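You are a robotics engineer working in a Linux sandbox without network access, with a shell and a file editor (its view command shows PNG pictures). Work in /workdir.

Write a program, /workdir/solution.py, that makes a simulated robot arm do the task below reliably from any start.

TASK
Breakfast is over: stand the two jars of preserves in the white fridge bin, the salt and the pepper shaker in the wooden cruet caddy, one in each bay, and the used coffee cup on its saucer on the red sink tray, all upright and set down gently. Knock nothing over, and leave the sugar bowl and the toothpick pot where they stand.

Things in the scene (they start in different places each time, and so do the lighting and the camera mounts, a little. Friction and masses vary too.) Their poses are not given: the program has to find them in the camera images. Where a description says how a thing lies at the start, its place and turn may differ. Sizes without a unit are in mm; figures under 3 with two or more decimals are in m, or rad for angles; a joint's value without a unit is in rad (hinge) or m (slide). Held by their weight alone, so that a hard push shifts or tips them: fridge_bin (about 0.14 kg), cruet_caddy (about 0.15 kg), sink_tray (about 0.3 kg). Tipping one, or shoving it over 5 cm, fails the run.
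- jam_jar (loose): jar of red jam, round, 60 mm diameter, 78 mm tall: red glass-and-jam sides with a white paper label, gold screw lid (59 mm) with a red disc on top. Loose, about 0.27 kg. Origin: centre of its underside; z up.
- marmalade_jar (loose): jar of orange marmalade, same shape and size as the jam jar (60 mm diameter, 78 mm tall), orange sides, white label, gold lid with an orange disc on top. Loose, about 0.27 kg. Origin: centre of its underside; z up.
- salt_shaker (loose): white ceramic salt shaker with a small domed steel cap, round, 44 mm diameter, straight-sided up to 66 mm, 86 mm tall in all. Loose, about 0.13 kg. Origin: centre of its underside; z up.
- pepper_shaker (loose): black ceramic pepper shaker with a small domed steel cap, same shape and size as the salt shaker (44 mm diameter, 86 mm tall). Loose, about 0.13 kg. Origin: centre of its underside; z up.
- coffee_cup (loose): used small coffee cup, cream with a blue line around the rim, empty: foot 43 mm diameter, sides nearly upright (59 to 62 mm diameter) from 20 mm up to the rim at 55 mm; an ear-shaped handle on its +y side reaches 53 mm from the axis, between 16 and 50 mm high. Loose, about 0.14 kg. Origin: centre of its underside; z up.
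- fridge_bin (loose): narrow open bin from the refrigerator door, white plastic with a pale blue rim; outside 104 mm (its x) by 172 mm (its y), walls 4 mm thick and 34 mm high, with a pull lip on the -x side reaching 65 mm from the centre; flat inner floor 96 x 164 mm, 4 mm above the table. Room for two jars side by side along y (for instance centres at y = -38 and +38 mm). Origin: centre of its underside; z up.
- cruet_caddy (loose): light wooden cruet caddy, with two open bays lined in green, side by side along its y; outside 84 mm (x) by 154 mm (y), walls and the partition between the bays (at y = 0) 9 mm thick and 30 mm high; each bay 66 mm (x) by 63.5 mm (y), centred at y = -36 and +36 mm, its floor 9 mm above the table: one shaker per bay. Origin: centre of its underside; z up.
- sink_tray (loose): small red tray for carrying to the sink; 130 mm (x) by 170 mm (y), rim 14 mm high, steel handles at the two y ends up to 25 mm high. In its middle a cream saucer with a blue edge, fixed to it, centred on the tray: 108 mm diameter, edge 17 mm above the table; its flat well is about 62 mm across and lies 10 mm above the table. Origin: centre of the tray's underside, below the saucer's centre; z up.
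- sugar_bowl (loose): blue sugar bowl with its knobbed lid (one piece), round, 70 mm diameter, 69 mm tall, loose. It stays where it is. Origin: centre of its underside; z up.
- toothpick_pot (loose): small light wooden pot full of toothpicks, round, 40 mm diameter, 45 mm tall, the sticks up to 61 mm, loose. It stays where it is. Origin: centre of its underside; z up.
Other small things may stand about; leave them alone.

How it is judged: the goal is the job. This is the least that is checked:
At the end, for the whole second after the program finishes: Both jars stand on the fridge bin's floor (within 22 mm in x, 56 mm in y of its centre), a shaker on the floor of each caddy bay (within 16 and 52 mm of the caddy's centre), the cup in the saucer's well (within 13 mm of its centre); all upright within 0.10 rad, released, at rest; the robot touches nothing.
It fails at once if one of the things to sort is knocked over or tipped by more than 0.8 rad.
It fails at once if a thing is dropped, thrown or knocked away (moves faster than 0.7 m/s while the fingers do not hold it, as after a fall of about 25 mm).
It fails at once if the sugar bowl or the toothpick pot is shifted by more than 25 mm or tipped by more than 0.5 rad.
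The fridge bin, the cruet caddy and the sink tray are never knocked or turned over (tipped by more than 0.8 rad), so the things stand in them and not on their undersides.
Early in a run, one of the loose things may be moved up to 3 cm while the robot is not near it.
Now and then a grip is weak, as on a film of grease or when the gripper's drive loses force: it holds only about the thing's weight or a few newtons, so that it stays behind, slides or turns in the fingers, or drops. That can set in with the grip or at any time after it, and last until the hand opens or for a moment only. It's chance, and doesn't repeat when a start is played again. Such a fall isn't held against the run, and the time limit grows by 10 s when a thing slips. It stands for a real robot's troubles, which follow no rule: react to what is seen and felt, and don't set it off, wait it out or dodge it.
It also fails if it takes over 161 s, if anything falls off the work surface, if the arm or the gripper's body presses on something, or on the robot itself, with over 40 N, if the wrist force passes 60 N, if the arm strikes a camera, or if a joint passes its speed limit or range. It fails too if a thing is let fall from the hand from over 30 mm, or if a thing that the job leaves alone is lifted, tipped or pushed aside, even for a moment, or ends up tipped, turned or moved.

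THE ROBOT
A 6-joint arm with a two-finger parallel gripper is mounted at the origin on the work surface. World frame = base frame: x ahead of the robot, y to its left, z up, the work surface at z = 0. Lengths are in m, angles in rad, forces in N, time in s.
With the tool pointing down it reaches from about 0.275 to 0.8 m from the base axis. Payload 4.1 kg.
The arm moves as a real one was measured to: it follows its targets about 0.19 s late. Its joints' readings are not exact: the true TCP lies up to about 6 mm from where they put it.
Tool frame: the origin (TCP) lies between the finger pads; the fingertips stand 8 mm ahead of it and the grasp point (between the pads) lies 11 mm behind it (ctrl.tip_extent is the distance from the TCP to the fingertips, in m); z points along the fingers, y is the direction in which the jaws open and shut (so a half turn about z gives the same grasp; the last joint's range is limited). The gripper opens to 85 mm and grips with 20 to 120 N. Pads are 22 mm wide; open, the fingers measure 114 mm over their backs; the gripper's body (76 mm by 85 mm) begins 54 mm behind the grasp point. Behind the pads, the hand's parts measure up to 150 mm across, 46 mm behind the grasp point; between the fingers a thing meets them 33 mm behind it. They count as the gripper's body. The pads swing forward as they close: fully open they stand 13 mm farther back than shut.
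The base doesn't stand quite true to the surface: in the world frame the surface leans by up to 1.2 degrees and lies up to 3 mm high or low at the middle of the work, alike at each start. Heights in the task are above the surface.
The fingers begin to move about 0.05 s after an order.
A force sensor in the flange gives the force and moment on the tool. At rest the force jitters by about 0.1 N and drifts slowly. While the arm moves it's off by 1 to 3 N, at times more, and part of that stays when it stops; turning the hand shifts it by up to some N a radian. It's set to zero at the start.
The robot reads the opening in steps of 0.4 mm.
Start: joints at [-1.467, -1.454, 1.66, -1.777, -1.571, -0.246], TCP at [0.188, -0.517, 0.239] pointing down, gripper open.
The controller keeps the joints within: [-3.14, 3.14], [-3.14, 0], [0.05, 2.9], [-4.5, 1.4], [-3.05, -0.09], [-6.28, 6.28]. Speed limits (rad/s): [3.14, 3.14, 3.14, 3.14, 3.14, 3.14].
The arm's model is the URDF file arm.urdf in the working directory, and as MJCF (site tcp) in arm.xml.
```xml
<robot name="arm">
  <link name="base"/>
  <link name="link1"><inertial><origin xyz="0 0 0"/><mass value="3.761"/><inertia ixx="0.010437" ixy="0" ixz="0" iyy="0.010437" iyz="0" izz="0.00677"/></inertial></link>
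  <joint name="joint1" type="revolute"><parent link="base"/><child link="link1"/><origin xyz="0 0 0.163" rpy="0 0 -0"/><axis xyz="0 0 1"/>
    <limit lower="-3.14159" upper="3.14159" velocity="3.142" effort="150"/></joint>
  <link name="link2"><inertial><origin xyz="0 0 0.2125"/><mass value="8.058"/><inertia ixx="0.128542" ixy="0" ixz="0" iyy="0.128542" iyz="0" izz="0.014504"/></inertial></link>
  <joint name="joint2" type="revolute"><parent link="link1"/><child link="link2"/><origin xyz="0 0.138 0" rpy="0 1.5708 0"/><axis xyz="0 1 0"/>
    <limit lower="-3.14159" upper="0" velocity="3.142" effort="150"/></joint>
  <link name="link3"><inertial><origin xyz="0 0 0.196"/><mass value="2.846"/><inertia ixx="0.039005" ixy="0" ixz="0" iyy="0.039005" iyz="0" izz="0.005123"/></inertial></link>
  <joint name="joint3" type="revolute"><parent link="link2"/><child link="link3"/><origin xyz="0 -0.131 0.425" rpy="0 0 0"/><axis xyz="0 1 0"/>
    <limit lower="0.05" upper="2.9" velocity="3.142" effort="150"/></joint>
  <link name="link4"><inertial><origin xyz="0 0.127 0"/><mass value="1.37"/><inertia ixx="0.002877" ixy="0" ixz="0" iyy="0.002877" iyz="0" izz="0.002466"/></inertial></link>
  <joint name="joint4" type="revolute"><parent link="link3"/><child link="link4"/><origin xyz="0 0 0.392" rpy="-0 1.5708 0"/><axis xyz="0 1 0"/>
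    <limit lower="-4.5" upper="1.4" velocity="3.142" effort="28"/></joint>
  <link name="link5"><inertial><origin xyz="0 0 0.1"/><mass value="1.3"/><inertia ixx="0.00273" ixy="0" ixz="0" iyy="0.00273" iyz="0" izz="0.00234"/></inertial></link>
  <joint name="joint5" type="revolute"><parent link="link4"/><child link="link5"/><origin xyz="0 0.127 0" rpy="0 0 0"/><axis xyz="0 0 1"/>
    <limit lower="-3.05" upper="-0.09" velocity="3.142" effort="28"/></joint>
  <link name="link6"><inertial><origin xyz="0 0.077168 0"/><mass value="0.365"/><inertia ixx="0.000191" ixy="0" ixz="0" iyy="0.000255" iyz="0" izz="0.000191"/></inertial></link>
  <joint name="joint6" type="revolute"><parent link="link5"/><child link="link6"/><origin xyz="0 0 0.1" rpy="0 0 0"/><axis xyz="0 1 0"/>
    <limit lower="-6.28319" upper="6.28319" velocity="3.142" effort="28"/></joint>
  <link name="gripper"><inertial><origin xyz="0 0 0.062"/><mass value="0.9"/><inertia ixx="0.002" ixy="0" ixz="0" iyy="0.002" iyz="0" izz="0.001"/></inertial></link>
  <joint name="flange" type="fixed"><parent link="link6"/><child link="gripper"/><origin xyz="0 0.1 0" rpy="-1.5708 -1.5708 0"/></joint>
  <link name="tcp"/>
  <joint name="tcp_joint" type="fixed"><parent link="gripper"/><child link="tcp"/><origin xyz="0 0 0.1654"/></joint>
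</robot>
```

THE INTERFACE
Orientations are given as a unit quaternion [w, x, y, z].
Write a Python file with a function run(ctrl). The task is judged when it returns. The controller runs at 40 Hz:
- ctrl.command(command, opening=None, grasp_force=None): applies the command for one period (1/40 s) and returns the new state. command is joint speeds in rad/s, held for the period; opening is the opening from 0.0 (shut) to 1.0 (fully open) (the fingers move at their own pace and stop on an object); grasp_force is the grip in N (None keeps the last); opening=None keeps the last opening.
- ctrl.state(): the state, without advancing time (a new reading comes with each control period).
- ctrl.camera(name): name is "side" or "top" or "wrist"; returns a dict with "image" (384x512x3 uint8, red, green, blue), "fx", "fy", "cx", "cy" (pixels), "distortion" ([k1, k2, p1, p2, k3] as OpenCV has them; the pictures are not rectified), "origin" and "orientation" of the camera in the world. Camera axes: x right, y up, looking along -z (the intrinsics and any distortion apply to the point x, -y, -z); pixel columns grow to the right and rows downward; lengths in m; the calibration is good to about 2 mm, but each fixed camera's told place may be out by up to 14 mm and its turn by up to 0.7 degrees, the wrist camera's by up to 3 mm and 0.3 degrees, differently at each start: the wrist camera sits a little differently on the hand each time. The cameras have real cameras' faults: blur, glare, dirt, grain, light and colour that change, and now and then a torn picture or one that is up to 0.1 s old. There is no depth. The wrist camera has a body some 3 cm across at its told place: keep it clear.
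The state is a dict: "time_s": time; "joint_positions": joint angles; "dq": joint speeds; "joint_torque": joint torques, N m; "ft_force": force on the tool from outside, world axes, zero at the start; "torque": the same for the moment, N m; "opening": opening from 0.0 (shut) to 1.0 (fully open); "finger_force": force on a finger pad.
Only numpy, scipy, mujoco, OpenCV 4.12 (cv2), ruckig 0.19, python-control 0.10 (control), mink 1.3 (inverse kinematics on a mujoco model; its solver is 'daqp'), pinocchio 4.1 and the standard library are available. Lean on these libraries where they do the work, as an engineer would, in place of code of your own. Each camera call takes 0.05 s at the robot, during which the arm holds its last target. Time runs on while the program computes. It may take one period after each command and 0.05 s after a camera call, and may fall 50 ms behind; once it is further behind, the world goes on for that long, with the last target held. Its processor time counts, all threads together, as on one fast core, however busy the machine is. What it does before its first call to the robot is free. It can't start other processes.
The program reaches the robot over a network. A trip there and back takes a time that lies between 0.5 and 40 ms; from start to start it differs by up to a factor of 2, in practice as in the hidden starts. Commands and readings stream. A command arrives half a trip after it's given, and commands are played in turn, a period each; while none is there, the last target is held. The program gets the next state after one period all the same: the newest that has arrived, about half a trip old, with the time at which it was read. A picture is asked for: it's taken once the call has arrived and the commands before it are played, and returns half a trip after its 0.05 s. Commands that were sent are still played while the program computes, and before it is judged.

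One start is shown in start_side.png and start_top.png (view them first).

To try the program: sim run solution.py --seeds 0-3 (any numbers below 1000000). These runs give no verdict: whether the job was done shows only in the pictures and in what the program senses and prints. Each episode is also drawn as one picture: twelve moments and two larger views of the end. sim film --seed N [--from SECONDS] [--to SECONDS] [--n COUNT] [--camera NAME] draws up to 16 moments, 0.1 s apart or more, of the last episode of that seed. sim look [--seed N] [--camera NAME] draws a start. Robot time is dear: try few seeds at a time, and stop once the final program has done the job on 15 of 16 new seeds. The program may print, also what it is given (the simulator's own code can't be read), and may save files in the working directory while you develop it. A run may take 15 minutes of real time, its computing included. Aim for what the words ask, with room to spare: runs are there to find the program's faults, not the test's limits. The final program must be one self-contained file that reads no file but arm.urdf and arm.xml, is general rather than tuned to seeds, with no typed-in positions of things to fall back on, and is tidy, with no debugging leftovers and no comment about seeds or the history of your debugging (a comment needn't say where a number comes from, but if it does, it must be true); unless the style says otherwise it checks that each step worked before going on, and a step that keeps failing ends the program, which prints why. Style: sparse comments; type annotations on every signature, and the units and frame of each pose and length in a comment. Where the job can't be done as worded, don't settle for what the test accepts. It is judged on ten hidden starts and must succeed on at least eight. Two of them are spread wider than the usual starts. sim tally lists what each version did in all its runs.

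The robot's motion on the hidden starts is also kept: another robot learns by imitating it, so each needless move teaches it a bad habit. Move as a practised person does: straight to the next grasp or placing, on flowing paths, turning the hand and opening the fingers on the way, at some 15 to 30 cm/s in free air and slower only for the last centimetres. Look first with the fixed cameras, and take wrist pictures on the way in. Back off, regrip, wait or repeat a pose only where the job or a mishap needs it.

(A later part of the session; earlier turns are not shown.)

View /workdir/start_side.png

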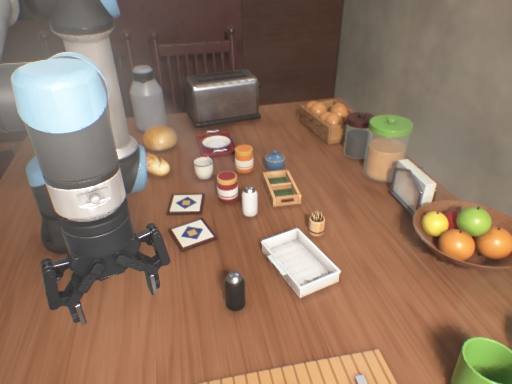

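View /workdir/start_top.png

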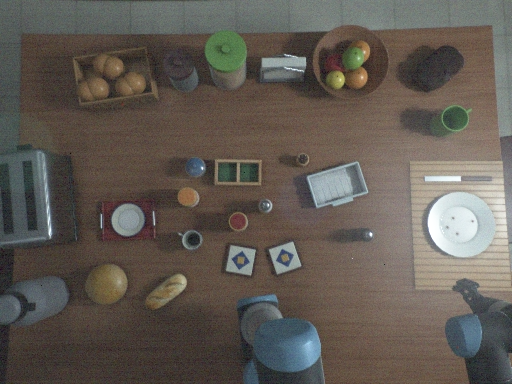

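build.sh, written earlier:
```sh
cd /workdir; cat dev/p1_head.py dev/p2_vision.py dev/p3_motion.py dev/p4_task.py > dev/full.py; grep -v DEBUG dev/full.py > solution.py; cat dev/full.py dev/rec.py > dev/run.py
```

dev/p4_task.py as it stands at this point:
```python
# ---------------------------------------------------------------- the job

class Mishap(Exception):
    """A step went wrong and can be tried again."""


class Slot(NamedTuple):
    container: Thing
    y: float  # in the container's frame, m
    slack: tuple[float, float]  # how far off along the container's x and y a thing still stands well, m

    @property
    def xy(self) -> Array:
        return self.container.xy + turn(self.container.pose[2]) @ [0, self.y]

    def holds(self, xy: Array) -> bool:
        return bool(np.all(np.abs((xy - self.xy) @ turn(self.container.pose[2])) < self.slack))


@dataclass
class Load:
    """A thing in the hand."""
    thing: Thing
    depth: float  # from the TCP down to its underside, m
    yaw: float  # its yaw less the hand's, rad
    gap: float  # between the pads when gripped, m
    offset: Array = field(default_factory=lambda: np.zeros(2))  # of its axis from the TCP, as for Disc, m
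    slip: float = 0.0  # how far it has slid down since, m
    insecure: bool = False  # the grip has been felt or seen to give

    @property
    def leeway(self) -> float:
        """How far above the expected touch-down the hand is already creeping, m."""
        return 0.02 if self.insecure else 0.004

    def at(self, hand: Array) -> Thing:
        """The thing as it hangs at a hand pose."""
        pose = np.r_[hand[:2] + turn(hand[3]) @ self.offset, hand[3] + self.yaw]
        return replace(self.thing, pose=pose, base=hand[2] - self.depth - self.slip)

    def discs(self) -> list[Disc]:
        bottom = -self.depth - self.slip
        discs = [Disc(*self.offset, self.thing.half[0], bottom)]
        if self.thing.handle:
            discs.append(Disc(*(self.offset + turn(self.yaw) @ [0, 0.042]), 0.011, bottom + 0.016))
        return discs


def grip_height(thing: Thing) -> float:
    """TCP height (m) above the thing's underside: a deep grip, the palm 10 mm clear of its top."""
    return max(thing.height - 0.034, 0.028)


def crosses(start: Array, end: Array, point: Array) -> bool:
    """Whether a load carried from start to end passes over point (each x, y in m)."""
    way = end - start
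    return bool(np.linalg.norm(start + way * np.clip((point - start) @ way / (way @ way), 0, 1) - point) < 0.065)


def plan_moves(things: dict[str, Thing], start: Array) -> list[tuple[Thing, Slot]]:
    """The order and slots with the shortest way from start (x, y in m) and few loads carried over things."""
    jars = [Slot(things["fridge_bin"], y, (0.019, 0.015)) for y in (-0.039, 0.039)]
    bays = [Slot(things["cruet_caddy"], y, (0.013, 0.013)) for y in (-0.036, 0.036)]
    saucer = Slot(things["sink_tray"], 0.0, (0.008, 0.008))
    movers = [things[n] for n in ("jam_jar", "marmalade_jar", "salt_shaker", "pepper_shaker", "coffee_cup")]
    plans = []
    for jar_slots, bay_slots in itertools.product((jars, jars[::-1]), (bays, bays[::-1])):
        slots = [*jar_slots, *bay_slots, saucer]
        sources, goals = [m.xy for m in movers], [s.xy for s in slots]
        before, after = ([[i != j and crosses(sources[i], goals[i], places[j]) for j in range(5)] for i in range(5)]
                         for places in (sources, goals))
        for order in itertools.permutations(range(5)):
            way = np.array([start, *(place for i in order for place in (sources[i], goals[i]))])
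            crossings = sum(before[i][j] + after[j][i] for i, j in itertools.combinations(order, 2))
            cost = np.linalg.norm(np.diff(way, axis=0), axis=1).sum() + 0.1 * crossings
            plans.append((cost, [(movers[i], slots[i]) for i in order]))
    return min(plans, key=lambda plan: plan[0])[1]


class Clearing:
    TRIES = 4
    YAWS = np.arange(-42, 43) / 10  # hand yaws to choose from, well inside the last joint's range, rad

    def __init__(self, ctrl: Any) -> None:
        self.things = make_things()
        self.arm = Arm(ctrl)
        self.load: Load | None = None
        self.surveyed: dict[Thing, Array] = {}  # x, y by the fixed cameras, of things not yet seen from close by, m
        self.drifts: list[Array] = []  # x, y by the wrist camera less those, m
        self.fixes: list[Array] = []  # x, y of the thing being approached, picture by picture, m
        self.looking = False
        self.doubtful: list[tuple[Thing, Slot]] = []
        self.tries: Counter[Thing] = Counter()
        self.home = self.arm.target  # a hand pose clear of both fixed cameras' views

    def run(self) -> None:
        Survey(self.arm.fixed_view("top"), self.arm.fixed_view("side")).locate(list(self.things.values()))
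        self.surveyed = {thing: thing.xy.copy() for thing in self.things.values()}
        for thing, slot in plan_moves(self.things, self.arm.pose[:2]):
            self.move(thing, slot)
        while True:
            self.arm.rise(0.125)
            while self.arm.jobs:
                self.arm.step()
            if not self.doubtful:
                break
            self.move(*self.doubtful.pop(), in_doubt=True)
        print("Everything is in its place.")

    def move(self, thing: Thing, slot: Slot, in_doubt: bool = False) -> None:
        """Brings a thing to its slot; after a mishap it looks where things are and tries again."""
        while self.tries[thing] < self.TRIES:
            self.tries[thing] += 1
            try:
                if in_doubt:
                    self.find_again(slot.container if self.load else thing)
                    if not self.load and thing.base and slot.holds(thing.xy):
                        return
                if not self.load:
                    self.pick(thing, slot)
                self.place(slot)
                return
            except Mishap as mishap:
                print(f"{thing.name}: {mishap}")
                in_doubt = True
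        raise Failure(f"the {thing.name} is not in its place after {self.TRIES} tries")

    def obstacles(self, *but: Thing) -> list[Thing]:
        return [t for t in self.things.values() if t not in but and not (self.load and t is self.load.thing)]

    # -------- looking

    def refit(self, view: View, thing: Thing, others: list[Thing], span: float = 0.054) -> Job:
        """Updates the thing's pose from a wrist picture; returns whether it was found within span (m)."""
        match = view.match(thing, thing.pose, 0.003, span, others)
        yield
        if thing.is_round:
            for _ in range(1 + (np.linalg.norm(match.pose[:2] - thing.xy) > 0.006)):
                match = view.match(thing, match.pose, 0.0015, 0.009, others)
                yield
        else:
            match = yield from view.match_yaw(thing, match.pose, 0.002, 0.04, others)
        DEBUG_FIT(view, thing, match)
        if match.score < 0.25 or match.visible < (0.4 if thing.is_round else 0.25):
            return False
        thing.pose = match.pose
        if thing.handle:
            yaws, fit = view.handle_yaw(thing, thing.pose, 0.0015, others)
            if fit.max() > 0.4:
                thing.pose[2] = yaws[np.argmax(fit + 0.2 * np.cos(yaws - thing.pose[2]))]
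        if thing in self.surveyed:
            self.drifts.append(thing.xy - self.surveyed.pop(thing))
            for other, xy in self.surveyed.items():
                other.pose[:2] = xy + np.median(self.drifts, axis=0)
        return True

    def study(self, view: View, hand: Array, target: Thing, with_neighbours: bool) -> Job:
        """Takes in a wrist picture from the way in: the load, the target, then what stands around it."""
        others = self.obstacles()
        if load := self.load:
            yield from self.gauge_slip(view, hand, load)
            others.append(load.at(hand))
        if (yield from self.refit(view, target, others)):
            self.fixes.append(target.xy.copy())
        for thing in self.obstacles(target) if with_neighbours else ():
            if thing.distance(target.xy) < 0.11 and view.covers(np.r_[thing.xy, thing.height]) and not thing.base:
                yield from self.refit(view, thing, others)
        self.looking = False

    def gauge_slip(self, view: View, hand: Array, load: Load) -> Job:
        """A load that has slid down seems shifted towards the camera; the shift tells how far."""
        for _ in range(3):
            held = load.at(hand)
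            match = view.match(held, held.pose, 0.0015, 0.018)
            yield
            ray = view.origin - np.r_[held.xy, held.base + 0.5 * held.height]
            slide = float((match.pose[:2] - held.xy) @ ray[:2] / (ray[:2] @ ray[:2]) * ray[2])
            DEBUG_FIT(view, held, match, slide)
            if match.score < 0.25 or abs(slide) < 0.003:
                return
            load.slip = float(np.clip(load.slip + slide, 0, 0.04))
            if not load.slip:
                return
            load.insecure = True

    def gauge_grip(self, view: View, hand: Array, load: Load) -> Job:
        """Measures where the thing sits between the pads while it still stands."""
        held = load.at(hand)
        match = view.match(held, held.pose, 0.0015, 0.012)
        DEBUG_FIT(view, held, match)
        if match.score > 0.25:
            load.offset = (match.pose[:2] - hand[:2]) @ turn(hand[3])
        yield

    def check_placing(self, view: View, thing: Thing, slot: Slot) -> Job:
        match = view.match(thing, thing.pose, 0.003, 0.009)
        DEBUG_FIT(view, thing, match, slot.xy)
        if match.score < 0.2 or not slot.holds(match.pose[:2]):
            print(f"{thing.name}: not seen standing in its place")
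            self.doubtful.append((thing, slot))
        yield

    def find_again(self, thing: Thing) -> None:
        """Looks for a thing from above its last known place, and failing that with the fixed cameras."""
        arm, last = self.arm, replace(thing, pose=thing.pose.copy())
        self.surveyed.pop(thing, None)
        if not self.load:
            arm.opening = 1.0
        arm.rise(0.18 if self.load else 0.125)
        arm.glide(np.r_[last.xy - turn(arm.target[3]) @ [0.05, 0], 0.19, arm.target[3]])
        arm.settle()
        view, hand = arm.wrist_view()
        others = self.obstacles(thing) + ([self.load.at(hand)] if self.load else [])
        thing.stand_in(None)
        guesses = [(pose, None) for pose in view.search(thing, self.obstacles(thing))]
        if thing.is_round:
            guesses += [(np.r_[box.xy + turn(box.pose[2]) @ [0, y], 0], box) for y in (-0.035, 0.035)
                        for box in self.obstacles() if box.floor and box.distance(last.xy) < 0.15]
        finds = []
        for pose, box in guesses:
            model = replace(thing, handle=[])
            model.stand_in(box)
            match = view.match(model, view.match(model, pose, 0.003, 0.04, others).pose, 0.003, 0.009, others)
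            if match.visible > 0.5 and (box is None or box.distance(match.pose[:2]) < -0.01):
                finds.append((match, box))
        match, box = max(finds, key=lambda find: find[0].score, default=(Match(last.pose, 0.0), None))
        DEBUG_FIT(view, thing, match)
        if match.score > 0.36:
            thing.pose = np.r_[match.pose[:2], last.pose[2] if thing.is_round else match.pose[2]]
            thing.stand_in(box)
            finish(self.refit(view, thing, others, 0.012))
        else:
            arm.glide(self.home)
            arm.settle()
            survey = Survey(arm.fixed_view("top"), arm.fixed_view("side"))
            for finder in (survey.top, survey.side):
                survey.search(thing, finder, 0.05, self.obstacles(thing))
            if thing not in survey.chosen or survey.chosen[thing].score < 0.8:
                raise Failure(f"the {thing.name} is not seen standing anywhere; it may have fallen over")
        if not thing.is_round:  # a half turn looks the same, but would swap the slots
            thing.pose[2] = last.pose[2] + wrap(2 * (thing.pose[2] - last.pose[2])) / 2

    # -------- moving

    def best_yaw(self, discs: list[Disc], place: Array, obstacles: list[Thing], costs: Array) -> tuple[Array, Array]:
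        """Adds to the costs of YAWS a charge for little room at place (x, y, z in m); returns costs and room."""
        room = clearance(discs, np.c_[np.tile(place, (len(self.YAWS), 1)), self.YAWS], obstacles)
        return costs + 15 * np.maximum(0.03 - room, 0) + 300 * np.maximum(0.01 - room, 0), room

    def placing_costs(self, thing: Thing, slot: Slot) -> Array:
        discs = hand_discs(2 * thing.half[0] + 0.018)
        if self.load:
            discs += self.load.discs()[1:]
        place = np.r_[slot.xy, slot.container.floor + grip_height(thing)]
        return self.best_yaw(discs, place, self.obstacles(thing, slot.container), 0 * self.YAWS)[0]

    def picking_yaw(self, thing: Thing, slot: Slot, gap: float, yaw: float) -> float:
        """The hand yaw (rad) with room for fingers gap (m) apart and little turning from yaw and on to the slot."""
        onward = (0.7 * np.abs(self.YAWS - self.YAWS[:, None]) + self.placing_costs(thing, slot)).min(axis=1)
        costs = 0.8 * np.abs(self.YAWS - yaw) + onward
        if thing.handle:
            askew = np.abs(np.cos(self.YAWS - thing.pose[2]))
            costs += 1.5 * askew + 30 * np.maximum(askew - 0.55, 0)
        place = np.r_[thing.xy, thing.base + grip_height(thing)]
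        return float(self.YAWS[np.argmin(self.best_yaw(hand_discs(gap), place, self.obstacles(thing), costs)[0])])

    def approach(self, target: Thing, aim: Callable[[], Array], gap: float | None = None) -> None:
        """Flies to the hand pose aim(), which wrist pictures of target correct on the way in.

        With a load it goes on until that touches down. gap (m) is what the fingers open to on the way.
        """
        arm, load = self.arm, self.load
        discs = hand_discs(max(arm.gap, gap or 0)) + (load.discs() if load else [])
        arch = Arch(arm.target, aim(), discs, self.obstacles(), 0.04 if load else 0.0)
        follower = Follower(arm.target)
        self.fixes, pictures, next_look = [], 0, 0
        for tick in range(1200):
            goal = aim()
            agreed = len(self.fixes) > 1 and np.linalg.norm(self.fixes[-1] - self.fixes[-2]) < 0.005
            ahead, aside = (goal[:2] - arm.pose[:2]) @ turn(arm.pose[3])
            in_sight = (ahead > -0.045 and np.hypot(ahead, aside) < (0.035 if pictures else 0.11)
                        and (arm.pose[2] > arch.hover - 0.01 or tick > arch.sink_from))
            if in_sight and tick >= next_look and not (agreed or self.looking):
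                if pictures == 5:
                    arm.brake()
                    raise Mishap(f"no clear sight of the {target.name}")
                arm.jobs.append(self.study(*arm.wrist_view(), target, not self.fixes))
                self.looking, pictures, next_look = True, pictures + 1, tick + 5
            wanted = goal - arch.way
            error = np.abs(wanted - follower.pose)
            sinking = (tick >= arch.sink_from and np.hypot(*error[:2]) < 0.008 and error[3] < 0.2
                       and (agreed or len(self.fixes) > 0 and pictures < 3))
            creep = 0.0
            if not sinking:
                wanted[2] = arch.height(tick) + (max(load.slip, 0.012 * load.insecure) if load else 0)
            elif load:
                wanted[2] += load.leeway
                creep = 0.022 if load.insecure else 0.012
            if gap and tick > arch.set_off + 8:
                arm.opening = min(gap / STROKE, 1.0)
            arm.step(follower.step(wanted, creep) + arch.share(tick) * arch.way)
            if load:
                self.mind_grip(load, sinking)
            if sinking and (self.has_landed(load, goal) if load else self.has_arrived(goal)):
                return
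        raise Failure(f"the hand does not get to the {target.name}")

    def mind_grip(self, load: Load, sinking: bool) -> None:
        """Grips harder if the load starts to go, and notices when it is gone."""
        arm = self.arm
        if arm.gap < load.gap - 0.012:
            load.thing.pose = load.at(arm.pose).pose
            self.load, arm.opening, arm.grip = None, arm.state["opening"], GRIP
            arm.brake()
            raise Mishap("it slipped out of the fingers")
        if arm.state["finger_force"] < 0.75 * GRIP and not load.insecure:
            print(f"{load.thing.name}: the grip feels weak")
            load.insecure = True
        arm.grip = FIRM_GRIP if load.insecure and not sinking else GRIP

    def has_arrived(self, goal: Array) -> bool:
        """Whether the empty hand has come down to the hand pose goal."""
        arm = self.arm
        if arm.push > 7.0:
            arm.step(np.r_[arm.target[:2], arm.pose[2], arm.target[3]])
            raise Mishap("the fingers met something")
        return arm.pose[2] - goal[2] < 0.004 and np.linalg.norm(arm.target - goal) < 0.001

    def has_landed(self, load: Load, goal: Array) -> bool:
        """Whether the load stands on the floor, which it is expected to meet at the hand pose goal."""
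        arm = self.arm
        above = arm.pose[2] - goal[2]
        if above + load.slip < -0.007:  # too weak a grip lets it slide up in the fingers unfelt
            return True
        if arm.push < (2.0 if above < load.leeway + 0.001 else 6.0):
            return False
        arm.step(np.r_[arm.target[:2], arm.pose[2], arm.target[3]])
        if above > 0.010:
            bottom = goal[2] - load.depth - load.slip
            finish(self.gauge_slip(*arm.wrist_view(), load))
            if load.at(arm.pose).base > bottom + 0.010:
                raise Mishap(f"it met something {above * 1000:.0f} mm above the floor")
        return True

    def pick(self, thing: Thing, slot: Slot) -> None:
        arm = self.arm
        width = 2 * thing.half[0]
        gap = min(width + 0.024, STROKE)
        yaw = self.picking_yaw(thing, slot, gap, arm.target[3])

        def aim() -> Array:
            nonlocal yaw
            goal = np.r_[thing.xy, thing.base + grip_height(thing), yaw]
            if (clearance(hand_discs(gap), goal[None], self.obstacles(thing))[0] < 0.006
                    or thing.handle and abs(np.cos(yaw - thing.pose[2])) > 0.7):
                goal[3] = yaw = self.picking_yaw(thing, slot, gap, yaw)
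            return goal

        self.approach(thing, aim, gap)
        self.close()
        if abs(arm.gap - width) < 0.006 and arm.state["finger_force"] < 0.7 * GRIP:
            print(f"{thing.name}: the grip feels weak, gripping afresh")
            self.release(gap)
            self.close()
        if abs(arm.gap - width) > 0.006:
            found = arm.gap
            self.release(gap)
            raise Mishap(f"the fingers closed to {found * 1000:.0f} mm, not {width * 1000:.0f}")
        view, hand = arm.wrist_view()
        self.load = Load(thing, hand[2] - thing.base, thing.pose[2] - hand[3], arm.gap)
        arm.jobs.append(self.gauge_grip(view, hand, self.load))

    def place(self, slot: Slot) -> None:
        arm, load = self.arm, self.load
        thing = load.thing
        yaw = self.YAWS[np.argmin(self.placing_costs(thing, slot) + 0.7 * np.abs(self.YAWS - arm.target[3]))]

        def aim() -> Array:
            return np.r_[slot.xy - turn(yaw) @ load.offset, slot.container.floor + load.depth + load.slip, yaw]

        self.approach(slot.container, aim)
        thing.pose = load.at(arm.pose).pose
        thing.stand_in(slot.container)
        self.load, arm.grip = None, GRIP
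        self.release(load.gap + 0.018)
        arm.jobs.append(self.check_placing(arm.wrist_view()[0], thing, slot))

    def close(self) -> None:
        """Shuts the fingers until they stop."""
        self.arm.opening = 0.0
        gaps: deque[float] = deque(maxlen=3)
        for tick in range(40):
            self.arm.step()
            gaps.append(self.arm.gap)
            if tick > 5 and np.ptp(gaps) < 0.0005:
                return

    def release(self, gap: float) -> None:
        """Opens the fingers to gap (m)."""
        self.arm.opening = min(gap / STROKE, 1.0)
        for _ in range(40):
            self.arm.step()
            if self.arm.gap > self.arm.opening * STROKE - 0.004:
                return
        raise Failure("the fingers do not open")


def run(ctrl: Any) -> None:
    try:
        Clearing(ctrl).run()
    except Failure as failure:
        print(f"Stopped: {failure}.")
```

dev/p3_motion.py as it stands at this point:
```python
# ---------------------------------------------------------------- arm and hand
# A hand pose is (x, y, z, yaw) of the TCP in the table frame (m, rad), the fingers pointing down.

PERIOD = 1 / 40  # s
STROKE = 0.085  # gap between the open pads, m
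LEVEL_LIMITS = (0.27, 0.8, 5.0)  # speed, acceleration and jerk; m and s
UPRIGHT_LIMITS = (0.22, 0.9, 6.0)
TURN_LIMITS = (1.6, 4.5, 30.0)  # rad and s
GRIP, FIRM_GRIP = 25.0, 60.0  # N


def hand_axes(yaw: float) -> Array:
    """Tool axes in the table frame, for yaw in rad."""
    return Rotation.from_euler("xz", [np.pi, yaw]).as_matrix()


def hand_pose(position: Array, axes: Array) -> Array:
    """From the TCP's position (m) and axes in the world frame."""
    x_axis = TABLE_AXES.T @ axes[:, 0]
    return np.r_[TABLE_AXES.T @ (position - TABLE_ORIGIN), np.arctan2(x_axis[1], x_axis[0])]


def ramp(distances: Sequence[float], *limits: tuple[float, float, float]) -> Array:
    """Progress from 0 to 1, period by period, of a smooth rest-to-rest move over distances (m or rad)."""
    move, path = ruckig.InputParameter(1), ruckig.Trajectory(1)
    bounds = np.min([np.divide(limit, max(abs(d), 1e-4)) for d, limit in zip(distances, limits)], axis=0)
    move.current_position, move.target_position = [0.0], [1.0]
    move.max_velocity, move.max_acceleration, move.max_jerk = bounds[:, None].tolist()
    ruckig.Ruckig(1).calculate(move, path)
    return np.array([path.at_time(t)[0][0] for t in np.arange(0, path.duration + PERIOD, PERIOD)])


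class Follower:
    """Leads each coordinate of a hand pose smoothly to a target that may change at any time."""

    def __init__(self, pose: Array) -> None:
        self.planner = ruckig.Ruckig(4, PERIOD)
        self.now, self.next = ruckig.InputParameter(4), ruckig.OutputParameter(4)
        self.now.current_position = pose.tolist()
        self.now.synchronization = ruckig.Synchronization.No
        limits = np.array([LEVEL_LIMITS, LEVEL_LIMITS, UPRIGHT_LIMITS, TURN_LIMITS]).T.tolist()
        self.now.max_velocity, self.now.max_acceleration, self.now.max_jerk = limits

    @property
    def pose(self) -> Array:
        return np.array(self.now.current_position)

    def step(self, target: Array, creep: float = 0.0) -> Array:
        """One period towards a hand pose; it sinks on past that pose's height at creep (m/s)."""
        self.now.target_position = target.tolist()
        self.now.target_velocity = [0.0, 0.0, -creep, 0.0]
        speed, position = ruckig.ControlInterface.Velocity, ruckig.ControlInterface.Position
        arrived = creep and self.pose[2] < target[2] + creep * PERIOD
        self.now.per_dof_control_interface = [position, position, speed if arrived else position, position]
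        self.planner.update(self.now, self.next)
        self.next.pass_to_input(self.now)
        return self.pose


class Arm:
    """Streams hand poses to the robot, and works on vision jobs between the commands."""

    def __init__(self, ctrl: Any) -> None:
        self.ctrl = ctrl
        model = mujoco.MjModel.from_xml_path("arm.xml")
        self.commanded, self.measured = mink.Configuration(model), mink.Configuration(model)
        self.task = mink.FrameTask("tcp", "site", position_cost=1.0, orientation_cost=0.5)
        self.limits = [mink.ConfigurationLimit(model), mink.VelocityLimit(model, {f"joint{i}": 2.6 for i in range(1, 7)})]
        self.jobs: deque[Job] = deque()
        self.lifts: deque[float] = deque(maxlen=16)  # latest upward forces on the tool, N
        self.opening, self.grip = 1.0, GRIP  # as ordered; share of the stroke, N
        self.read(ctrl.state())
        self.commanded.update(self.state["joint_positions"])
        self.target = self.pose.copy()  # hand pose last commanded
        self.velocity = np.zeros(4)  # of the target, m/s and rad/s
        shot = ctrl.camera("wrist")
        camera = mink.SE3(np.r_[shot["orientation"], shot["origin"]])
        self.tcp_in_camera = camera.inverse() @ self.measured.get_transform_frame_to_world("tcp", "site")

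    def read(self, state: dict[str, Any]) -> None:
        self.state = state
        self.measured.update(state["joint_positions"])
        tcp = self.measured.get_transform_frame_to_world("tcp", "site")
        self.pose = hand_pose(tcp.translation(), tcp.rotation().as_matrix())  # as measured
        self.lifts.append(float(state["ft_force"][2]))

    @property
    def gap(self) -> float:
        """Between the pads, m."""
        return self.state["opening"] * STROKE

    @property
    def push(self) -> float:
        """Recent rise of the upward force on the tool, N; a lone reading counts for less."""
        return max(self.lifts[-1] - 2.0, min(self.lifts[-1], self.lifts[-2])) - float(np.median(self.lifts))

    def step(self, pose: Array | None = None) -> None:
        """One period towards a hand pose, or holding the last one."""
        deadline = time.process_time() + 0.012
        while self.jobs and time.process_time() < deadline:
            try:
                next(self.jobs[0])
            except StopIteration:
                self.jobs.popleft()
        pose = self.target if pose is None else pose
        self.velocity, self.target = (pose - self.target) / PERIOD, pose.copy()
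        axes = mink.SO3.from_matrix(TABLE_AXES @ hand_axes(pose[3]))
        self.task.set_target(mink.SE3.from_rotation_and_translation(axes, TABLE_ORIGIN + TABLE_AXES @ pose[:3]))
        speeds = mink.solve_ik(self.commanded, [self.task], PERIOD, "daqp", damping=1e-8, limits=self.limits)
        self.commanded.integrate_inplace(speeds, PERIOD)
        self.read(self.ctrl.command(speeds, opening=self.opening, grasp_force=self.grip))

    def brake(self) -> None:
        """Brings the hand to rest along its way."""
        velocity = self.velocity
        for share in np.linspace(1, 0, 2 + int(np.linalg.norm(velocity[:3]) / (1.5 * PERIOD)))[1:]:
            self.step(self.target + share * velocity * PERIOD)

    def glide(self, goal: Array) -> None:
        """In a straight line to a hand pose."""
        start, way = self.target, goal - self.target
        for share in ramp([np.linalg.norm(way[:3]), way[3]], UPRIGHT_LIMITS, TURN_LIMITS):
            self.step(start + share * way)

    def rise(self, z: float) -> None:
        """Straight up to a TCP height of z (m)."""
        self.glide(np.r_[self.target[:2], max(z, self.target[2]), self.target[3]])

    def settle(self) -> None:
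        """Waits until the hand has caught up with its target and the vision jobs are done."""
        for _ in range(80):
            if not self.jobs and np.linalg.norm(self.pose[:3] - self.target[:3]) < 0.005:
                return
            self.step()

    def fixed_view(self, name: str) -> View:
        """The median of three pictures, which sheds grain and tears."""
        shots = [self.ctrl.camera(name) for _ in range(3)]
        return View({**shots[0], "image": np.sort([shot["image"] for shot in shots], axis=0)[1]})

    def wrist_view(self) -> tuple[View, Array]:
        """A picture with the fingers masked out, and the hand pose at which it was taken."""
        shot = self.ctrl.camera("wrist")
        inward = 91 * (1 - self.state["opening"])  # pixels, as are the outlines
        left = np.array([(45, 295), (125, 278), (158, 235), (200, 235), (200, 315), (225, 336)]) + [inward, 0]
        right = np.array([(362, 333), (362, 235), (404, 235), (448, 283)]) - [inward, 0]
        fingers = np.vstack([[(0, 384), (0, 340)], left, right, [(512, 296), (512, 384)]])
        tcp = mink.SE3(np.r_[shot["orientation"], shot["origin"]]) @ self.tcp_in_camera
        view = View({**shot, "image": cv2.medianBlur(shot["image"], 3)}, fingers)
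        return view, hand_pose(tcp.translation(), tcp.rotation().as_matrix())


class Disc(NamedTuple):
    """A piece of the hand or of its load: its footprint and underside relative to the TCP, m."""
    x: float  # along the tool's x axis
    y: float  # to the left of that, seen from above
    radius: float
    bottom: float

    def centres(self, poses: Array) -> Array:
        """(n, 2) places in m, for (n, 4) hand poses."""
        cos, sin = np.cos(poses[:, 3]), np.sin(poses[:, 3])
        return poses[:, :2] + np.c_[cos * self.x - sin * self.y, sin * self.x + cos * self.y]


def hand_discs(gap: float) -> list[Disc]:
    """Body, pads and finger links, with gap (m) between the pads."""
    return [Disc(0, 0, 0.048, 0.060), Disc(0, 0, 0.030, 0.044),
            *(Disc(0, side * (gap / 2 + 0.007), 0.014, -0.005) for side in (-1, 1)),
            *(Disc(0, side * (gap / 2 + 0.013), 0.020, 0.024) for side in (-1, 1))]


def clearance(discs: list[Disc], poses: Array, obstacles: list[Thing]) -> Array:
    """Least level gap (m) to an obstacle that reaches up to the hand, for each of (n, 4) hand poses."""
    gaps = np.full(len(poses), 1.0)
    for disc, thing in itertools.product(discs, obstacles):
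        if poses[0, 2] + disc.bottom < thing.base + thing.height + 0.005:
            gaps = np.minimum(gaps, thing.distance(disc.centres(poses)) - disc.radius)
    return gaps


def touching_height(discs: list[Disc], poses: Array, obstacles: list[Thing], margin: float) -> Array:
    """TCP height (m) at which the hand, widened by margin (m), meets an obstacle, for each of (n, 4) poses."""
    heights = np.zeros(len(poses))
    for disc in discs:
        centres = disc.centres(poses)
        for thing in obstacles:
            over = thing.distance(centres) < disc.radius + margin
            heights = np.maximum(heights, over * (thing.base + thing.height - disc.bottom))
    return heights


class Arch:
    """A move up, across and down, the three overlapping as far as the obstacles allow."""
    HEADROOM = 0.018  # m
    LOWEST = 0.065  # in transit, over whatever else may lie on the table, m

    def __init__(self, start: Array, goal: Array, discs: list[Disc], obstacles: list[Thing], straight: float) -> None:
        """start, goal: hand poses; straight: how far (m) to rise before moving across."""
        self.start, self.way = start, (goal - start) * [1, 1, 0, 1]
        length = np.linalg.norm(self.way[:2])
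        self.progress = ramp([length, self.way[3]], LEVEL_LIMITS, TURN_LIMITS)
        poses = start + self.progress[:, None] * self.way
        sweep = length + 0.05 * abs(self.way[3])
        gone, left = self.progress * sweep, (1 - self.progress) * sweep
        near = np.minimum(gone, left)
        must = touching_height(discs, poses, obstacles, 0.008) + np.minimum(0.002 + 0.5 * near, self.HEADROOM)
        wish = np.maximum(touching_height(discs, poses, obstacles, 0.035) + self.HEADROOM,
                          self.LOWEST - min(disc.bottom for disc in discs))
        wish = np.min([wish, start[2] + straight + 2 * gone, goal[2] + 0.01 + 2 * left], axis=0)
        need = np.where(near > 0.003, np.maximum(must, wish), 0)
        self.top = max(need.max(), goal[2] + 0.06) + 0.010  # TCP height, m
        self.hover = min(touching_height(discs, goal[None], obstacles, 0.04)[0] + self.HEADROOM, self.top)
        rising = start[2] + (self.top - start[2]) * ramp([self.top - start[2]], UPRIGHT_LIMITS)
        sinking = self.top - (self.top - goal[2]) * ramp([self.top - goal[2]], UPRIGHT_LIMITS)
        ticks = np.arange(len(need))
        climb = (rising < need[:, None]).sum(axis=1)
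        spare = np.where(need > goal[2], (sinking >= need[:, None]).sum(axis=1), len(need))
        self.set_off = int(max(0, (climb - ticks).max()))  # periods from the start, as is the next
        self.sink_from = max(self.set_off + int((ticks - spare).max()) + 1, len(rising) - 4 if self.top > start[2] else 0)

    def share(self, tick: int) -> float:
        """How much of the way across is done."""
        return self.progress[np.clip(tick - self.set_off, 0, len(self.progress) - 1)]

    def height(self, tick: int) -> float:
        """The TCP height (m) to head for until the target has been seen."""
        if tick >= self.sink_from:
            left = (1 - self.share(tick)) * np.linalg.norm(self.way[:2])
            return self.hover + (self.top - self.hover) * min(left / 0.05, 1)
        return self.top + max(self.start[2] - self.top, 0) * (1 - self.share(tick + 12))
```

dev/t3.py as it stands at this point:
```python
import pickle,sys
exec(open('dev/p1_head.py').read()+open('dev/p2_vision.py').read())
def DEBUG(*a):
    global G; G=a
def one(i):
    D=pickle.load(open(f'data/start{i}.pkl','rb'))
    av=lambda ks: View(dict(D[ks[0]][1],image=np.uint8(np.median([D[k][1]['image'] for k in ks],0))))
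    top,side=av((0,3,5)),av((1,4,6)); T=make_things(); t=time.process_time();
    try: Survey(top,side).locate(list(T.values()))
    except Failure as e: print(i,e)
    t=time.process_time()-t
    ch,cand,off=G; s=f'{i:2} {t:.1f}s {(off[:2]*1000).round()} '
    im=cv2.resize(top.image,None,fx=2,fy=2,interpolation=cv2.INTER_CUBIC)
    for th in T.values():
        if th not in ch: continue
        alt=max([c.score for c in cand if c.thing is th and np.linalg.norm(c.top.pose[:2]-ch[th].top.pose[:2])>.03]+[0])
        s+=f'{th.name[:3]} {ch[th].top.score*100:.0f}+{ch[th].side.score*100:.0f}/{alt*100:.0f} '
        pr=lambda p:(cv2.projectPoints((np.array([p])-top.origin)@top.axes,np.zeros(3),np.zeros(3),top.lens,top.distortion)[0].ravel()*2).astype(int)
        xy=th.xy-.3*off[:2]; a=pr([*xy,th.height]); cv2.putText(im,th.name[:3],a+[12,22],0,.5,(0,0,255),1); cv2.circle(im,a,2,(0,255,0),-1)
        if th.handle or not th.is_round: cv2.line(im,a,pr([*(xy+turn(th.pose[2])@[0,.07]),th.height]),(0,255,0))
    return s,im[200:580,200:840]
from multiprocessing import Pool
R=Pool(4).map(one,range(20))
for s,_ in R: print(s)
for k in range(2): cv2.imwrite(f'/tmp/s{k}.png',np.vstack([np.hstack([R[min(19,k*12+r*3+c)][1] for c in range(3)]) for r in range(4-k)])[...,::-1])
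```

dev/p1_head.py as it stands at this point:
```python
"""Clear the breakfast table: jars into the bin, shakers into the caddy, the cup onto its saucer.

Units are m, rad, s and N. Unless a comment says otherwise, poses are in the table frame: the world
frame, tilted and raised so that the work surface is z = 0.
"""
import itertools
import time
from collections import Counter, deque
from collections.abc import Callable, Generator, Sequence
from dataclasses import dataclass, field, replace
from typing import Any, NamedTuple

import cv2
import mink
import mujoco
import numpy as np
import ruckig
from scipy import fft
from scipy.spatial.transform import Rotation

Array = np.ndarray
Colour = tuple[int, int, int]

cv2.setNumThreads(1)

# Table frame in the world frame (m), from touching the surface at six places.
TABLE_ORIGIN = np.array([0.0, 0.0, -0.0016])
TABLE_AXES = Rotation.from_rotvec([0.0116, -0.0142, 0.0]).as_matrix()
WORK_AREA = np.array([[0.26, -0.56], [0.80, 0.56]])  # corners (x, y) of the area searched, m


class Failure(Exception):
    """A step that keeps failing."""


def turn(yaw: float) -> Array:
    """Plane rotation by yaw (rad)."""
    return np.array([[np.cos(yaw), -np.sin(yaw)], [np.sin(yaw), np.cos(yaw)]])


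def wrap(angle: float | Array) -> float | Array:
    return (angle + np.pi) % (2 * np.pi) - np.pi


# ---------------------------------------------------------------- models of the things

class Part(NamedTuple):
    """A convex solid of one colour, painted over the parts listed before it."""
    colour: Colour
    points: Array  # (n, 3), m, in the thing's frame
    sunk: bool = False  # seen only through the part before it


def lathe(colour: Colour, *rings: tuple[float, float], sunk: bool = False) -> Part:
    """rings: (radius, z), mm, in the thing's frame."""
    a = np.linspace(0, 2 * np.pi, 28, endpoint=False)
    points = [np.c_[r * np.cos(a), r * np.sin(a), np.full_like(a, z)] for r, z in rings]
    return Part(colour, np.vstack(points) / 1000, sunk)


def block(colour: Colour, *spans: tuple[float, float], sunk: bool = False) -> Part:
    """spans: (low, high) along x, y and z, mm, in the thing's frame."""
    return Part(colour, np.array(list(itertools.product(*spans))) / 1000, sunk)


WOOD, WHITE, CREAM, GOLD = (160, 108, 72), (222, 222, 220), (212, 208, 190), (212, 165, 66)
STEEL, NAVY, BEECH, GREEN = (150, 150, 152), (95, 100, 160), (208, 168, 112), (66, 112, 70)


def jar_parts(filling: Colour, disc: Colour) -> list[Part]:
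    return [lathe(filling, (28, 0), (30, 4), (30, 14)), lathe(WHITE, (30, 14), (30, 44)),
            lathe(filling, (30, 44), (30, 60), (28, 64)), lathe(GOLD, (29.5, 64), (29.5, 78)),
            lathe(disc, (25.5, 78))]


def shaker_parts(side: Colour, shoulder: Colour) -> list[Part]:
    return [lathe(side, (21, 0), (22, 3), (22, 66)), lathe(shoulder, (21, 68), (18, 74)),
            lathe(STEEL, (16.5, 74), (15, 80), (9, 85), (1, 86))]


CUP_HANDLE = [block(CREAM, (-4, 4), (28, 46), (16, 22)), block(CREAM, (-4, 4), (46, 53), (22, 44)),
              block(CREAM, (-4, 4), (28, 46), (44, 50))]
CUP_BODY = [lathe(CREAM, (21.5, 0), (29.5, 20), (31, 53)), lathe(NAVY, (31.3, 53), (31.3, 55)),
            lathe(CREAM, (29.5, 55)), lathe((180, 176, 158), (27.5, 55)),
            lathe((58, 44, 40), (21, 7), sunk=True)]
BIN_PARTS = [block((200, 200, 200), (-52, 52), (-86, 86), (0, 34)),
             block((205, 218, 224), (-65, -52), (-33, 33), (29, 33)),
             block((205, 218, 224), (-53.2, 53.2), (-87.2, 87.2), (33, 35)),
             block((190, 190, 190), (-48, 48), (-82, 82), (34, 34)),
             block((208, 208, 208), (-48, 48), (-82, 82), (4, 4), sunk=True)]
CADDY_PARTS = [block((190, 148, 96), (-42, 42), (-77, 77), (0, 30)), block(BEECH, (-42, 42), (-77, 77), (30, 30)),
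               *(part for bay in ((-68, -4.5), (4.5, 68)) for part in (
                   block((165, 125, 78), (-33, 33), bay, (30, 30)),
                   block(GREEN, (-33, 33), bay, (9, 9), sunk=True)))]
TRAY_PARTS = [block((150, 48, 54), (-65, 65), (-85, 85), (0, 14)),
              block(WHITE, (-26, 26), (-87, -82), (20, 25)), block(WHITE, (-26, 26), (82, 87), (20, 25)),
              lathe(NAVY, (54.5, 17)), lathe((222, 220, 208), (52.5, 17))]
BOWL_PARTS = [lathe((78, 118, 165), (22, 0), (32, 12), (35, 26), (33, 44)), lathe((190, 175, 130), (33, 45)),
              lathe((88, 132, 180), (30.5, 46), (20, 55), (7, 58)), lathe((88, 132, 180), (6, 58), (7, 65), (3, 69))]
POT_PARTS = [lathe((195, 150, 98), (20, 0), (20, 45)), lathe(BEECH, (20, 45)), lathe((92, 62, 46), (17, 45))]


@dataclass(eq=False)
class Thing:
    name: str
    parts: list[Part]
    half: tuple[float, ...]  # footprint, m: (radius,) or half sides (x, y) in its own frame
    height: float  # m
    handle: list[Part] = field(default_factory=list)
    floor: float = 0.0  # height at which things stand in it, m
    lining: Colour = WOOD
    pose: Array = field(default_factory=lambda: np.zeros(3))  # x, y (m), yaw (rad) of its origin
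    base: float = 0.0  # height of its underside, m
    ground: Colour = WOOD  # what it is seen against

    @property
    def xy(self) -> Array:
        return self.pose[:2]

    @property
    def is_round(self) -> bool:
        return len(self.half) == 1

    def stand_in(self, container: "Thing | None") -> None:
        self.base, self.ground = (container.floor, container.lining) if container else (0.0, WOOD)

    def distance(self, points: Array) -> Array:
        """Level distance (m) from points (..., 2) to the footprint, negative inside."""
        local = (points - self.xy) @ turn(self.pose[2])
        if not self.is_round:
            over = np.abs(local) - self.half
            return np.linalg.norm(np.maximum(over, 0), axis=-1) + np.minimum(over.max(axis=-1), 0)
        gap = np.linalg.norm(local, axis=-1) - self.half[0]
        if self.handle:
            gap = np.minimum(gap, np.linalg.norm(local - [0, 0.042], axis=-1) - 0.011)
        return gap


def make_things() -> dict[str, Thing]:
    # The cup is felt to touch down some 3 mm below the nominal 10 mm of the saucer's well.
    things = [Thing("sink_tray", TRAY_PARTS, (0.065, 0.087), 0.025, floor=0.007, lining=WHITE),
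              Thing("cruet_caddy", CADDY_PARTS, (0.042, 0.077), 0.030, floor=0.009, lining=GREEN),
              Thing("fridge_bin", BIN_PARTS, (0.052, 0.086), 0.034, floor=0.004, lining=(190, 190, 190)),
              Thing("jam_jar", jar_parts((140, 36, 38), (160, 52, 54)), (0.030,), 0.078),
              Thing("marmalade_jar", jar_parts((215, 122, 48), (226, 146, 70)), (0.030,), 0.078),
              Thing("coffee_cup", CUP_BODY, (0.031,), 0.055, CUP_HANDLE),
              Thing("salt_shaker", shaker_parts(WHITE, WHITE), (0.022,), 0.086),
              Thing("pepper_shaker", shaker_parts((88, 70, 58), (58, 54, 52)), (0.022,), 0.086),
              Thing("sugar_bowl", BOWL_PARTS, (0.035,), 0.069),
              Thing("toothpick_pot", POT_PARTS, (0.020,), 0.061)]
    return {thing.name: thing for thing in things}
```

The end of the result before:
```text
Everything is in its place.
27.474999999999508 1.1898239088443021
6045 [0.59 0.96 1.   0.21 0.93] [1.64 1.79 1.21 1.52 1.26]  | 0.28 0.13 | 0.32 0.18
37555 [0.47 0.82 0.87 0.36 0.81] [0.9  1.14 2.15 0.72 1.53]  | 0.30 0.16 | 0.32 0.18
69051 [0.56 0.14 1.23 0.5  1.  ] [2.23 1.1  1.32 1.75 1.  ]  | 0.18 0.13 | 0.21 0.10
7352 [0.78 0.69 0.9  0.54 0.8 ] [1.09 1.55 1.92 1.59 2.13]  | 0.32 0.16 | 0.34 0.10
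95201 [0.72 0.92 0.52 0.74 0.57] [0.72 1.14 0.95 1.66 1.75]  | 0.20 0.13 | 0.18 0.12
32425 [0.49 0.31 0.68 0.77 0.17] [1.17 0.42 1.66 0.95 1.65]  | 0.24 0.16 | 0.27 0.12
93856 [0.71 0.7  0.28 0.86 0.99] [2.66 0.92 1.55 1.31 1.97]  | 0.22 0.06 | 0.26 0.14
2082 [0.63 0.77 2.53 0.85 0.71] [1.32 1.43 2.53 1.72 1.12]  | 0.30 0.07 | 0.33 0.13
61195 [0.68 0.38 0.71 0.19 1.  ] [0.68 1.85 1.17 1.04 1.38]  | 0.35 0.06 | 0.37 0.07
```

```bash
cd /workdir; python - <<'E'
exec(open('dev/ed.py').read())
f='dev/p4_task.py'
sub(f,'''        if above + load.slip < -0.007:  # too weak a grip lets it slide up in the fingers unfelt
            return True
        if arm.push < (2.0 if above < load.leeway + 0.001 else 6.0):
            return False
''','''        felt = arm.push > (2.0 if above < load.leeway + 0.001 else 6.0)
        if not felt and above + load.slip > -0.006:  # lower still, it is sliding up in a weak grip
            return False
''',"        arm.grip = FIRM_GRIP if load.insecure and not sinking else GRIP\n","        arm.grip = FIRM_GRIP if load.insecure else GRIP\n","mind_grip(self, load: Load, sinking: bool)","mind_grip(self, load: Load)","mind_grip(load, sinking)","mind_grip(load)",
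'''            while self.arm.jobs:
                self.arm.step()
            if not self.doubtful:
''','''            while self.arm.jobs:
                self.arm.step()
            self.doubtful = [(thing, slot) for thing, slot in self.doubtful if not self.is_seen_standing(thing)]
            if not self.doubtful:
''','''            print(f"{thing.name}: not seen standing in its place")
''','',
'''    def find_again(''','''    def is_seen_standing(self, thing: Thing) -> bool:
        """A second opinion on a placing, from where the hand is now."""
        views = [(self.arm.wrist_view()[0], 0.012), (self.arm.fixed_view("top"), 0.036), (self.arm.fixed_view("side"), 0.036)]
        matches = [view.match(thing, thing.pose, 0.003, span) for view, span in views]
        for (view, _), match in zip(views, matches): DEBUG_FIT(view, thing, match)
        return any(match.score > 0.34 and match.visible > 0.6 for match in matches)

    def find_again(''')
sub('dev/p3_motion.py',"25.0, 60.0","25.0, 45.0")
sub('dev/p1_head.py',"floor=0.009, lining=GREEN","floor=0.009, lining=(45, 68, 47)")
E
cat > dev/fault.py <<'E'
# fault injection: leave loads behind, or let them go on the way
_cmd=Rec.command; FS={'n':0,'on':None,'load':None,'done':set()}; KK=[None]; _ci=Clearing.__init__
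def _cinit(self,c): KK[0]=self; _ci(self,c)
Clearing.__init__=_cinit
def _fc(s,v,opening=None,grasp_force=None):
    K=KK[0]; ld=K.load
    if ld is not None and ld is not FS['load']:
        FS.update(load=ld,n=FS['n']+1,z=K.arm.pose.copy(),on=None,mode=None)
        if ld.thing not in FS['done']: FS['done'].add(ld.thing); FS['mode']={1:'stay',3:'stay',4:'drop',5:'drop'}.get(len(FS['done']))
    if ld is not None and FS['mode']=='stay' and K.arm.pose[2]<FS['z'][2]+.04: opening=(ld.gap+.003)/.085
    elif ld is not None and FS['mode']=='stay': FS['mode']=None
    if ld is not None and FS['mode']=='drop' and np.linalg.norm(K.arm.pose[:2]-FS['z'][:2])>.05:
        FS['on']=(FS['on'] or 0)+1
        if FS['on']==1: print('inject drop',ld.thing.name,K.arm.pose.round(3))
        if FS['on']<7: opening=(ld.gap+.003)/.085
    return _cmd(s,v,opening,grasp_force)
Rec.command=_fc
E
echo 'cat dev/run.py dev/fault.py > dev/run_fault.py' >> dev/build.sh; sh dev/build.sh;  python dev/fake.py 1 | tail -2; time sim run dev/run_fault.py --seeds 9-12
```

```text
Everything is in its place.
27.474999999999508 1.1898239088443021
seed 9: ran (39.52 s, 0.95 s of it while the program computed)
  peaks (forces smoothed over 0.04 s; joint_speed as a share of its limit): {'wrist_N': 16.99, 'joint_speed': 0.39}
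  printed:
    [0.0] fri(604,-306) 69+75 sin(491,423) 74+62 cru(612,75) 66+62 sal(520,-90) 68+75 cof(362,304) 70+70 sug(549,224) 71+67 pep(406,-313) 43+73 mar(459,69) 58+55 jam(460,182) 53+37 too(609,-135) 36+41
    [4.5] salt_shaker: the grip feels weak
    [5.3] salt_shaker: it slipped out of the fingers
    [19.5] pepper_shaker: the grip feels weak
    [20.3] pepper_shaker: it slipped out of the fingers
    [30.8] inject drop coffee_cup [ 0.396  0.339  0.104 -2.2  ]
    [30.8] coffee_cup: the grip feels weak
    [31.2] coffee_cup: it slipped out of the fingers
    [37.8] Stopped: the coffee_cup is not seen standing anywhere; it may have fallen over.
    log 50102
seed 10: ran (55.34 s, 1.37 s of it while the program computed)
  peaks (forces smoothed over 0.04 s; joint_speed as a share of its limit): {'wrist_N': 11.32, 'joint_speed': 0.35}
  printed:
    [0.0] fri(541,-338) 69+69 sin(514,407) 74+53 cru(639,-47) 66+58 sal(406,276) 74+71 cof(421,50) 74+66 sug(577,-186) 64+66 pep(470,-197) 53+71 jam(517,233) 58+62 mar(403,-257) 47+66 too(607,195) 51+51
    [3.8] marmalade_jar: the grip feels weak
    [4.6] marmalade_jar: it slipped out of the fingers
    [18.8] jam_jar: the grip feels weak
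    [19.7] jam_jar: it slipped out of the fingers
    [30.7] inject drop coffee_cup [ 0.436  0.096  0.131 -0.6  ]
    [30.7] coffee_cup: the grip feels weak
    [31.2] coffee_cup: it slipped out of the fingers
    [33.7] coffee_cup: no clear sight of the coffee_cup
    [36.7] coffee_cup: no clear sight of the coffee_cup
    [40.1] coffee_cup: the grip feels weak
    [46.4] inject drop salt_shaker [ 0.443  0.227  0.129 -1.7  ]
    [46.5] salt_shaker: the grip feels weak
    [46.9] salt_shaker: it slipped out of the fingers
    [53.6] Stopped: the coffee_cup is not in its place after 4 tries.
    log 69342
seed 11: ran (38.83 s, 1.32 s of it while the program computed)
  peaks (forces smoothed over 0.04 s; joint_speed as a share of its limit): {'wrist_N': 13.78, 'joint_speed': 0.34}
  printed:
    [0.0] sin(541,-27) 71+75 fri(509,286) 77+64 cru(534,-225) 59+63 sug(596,173) 68+73 cof(413,-70) 63+61 sal(412,-334) 44+78 jam(461,126) 53+65 pep(409,-197) 50+66 mar(381,350) 53+57 too(729,-294) 28+49
    [3.4] salt_shaker: the grip feels weak
    [4.2] salt_shaker: it slipped out of the fingers
    [11.9] pepper_shaker: the grip feels weak
    [12.4] pepper_shaker: it slipped out of the fingers
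    [20.2] coffee_cup: the grip feels weak
    [21.1] coffee_cup: it slipped out of the fingers
    [30.6] inject drop jam_jar [ 0.488  0.158  0.118 -0.4  ]
    [30.7] jam_jar: the grip feels weak
    [31.1] jam_jar: it slipped out of the fingers
    [37.1] Stopped: the jam_jar is not seen standing anywhere; it may have fallen over.
    log 27498
seed 12: ran (50.94 s, 0.91 s of it while the program computed)
  peaks (forces smoothed over 0.04 s; joint_speed as a share of its limit): {'wrist_N': 15.21, 'joint_speed': 0.27}
  printed:
    [0.0] fri(627,-281) 81+68 cru(671,-50) 70+66 sin(443,446) 76+57 cof(532,-114) 72+71 sug(477,-249) 72+71 sal(429,101) 76+67 jam(427,-151) 54+68 pep(457,173) 68+44 mar(408,246) 56+45 too(601,178) 50+40
    [5.2] salt_shaker: the grip feels weak
    [6.1] salt_shaker: it slipped out of the fingers
    [20.7] coffee_cup: the grip feels weak
    [21.6] coffee_cup: it slipped out of the fingers
    [31.7] inject drop marmalade_jar [ 0.433  0.192  0.125 -1.7  ]
    [31.8] marmalade_jar: the grip feels weak
    [32.2] marmalade_jar: it slipped out of the fingers
    [42.2] inject drop jam_jar [ 0.471 -0.194  0.145 -1.7  ]
    [42.3] jam_jar: the grip feels weak
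    [42.7] jam_jar: it slipped out of the fingers
    [49.6] Everything is in its place.
    log 90179
seed 9 drawn, picture: /workdir/pics/film_35_9.png
seed 10 drawn, picture: /workdir/pics/film_35_10.png
seed 11 drawn, picture: /workdir/pics/film_35_11.png
seed 12 drawn, picture: /workdir/pics/film_35_12.png
4 run

real	3m49.418s
user	0m0.030s
sys	0m0.026s
```

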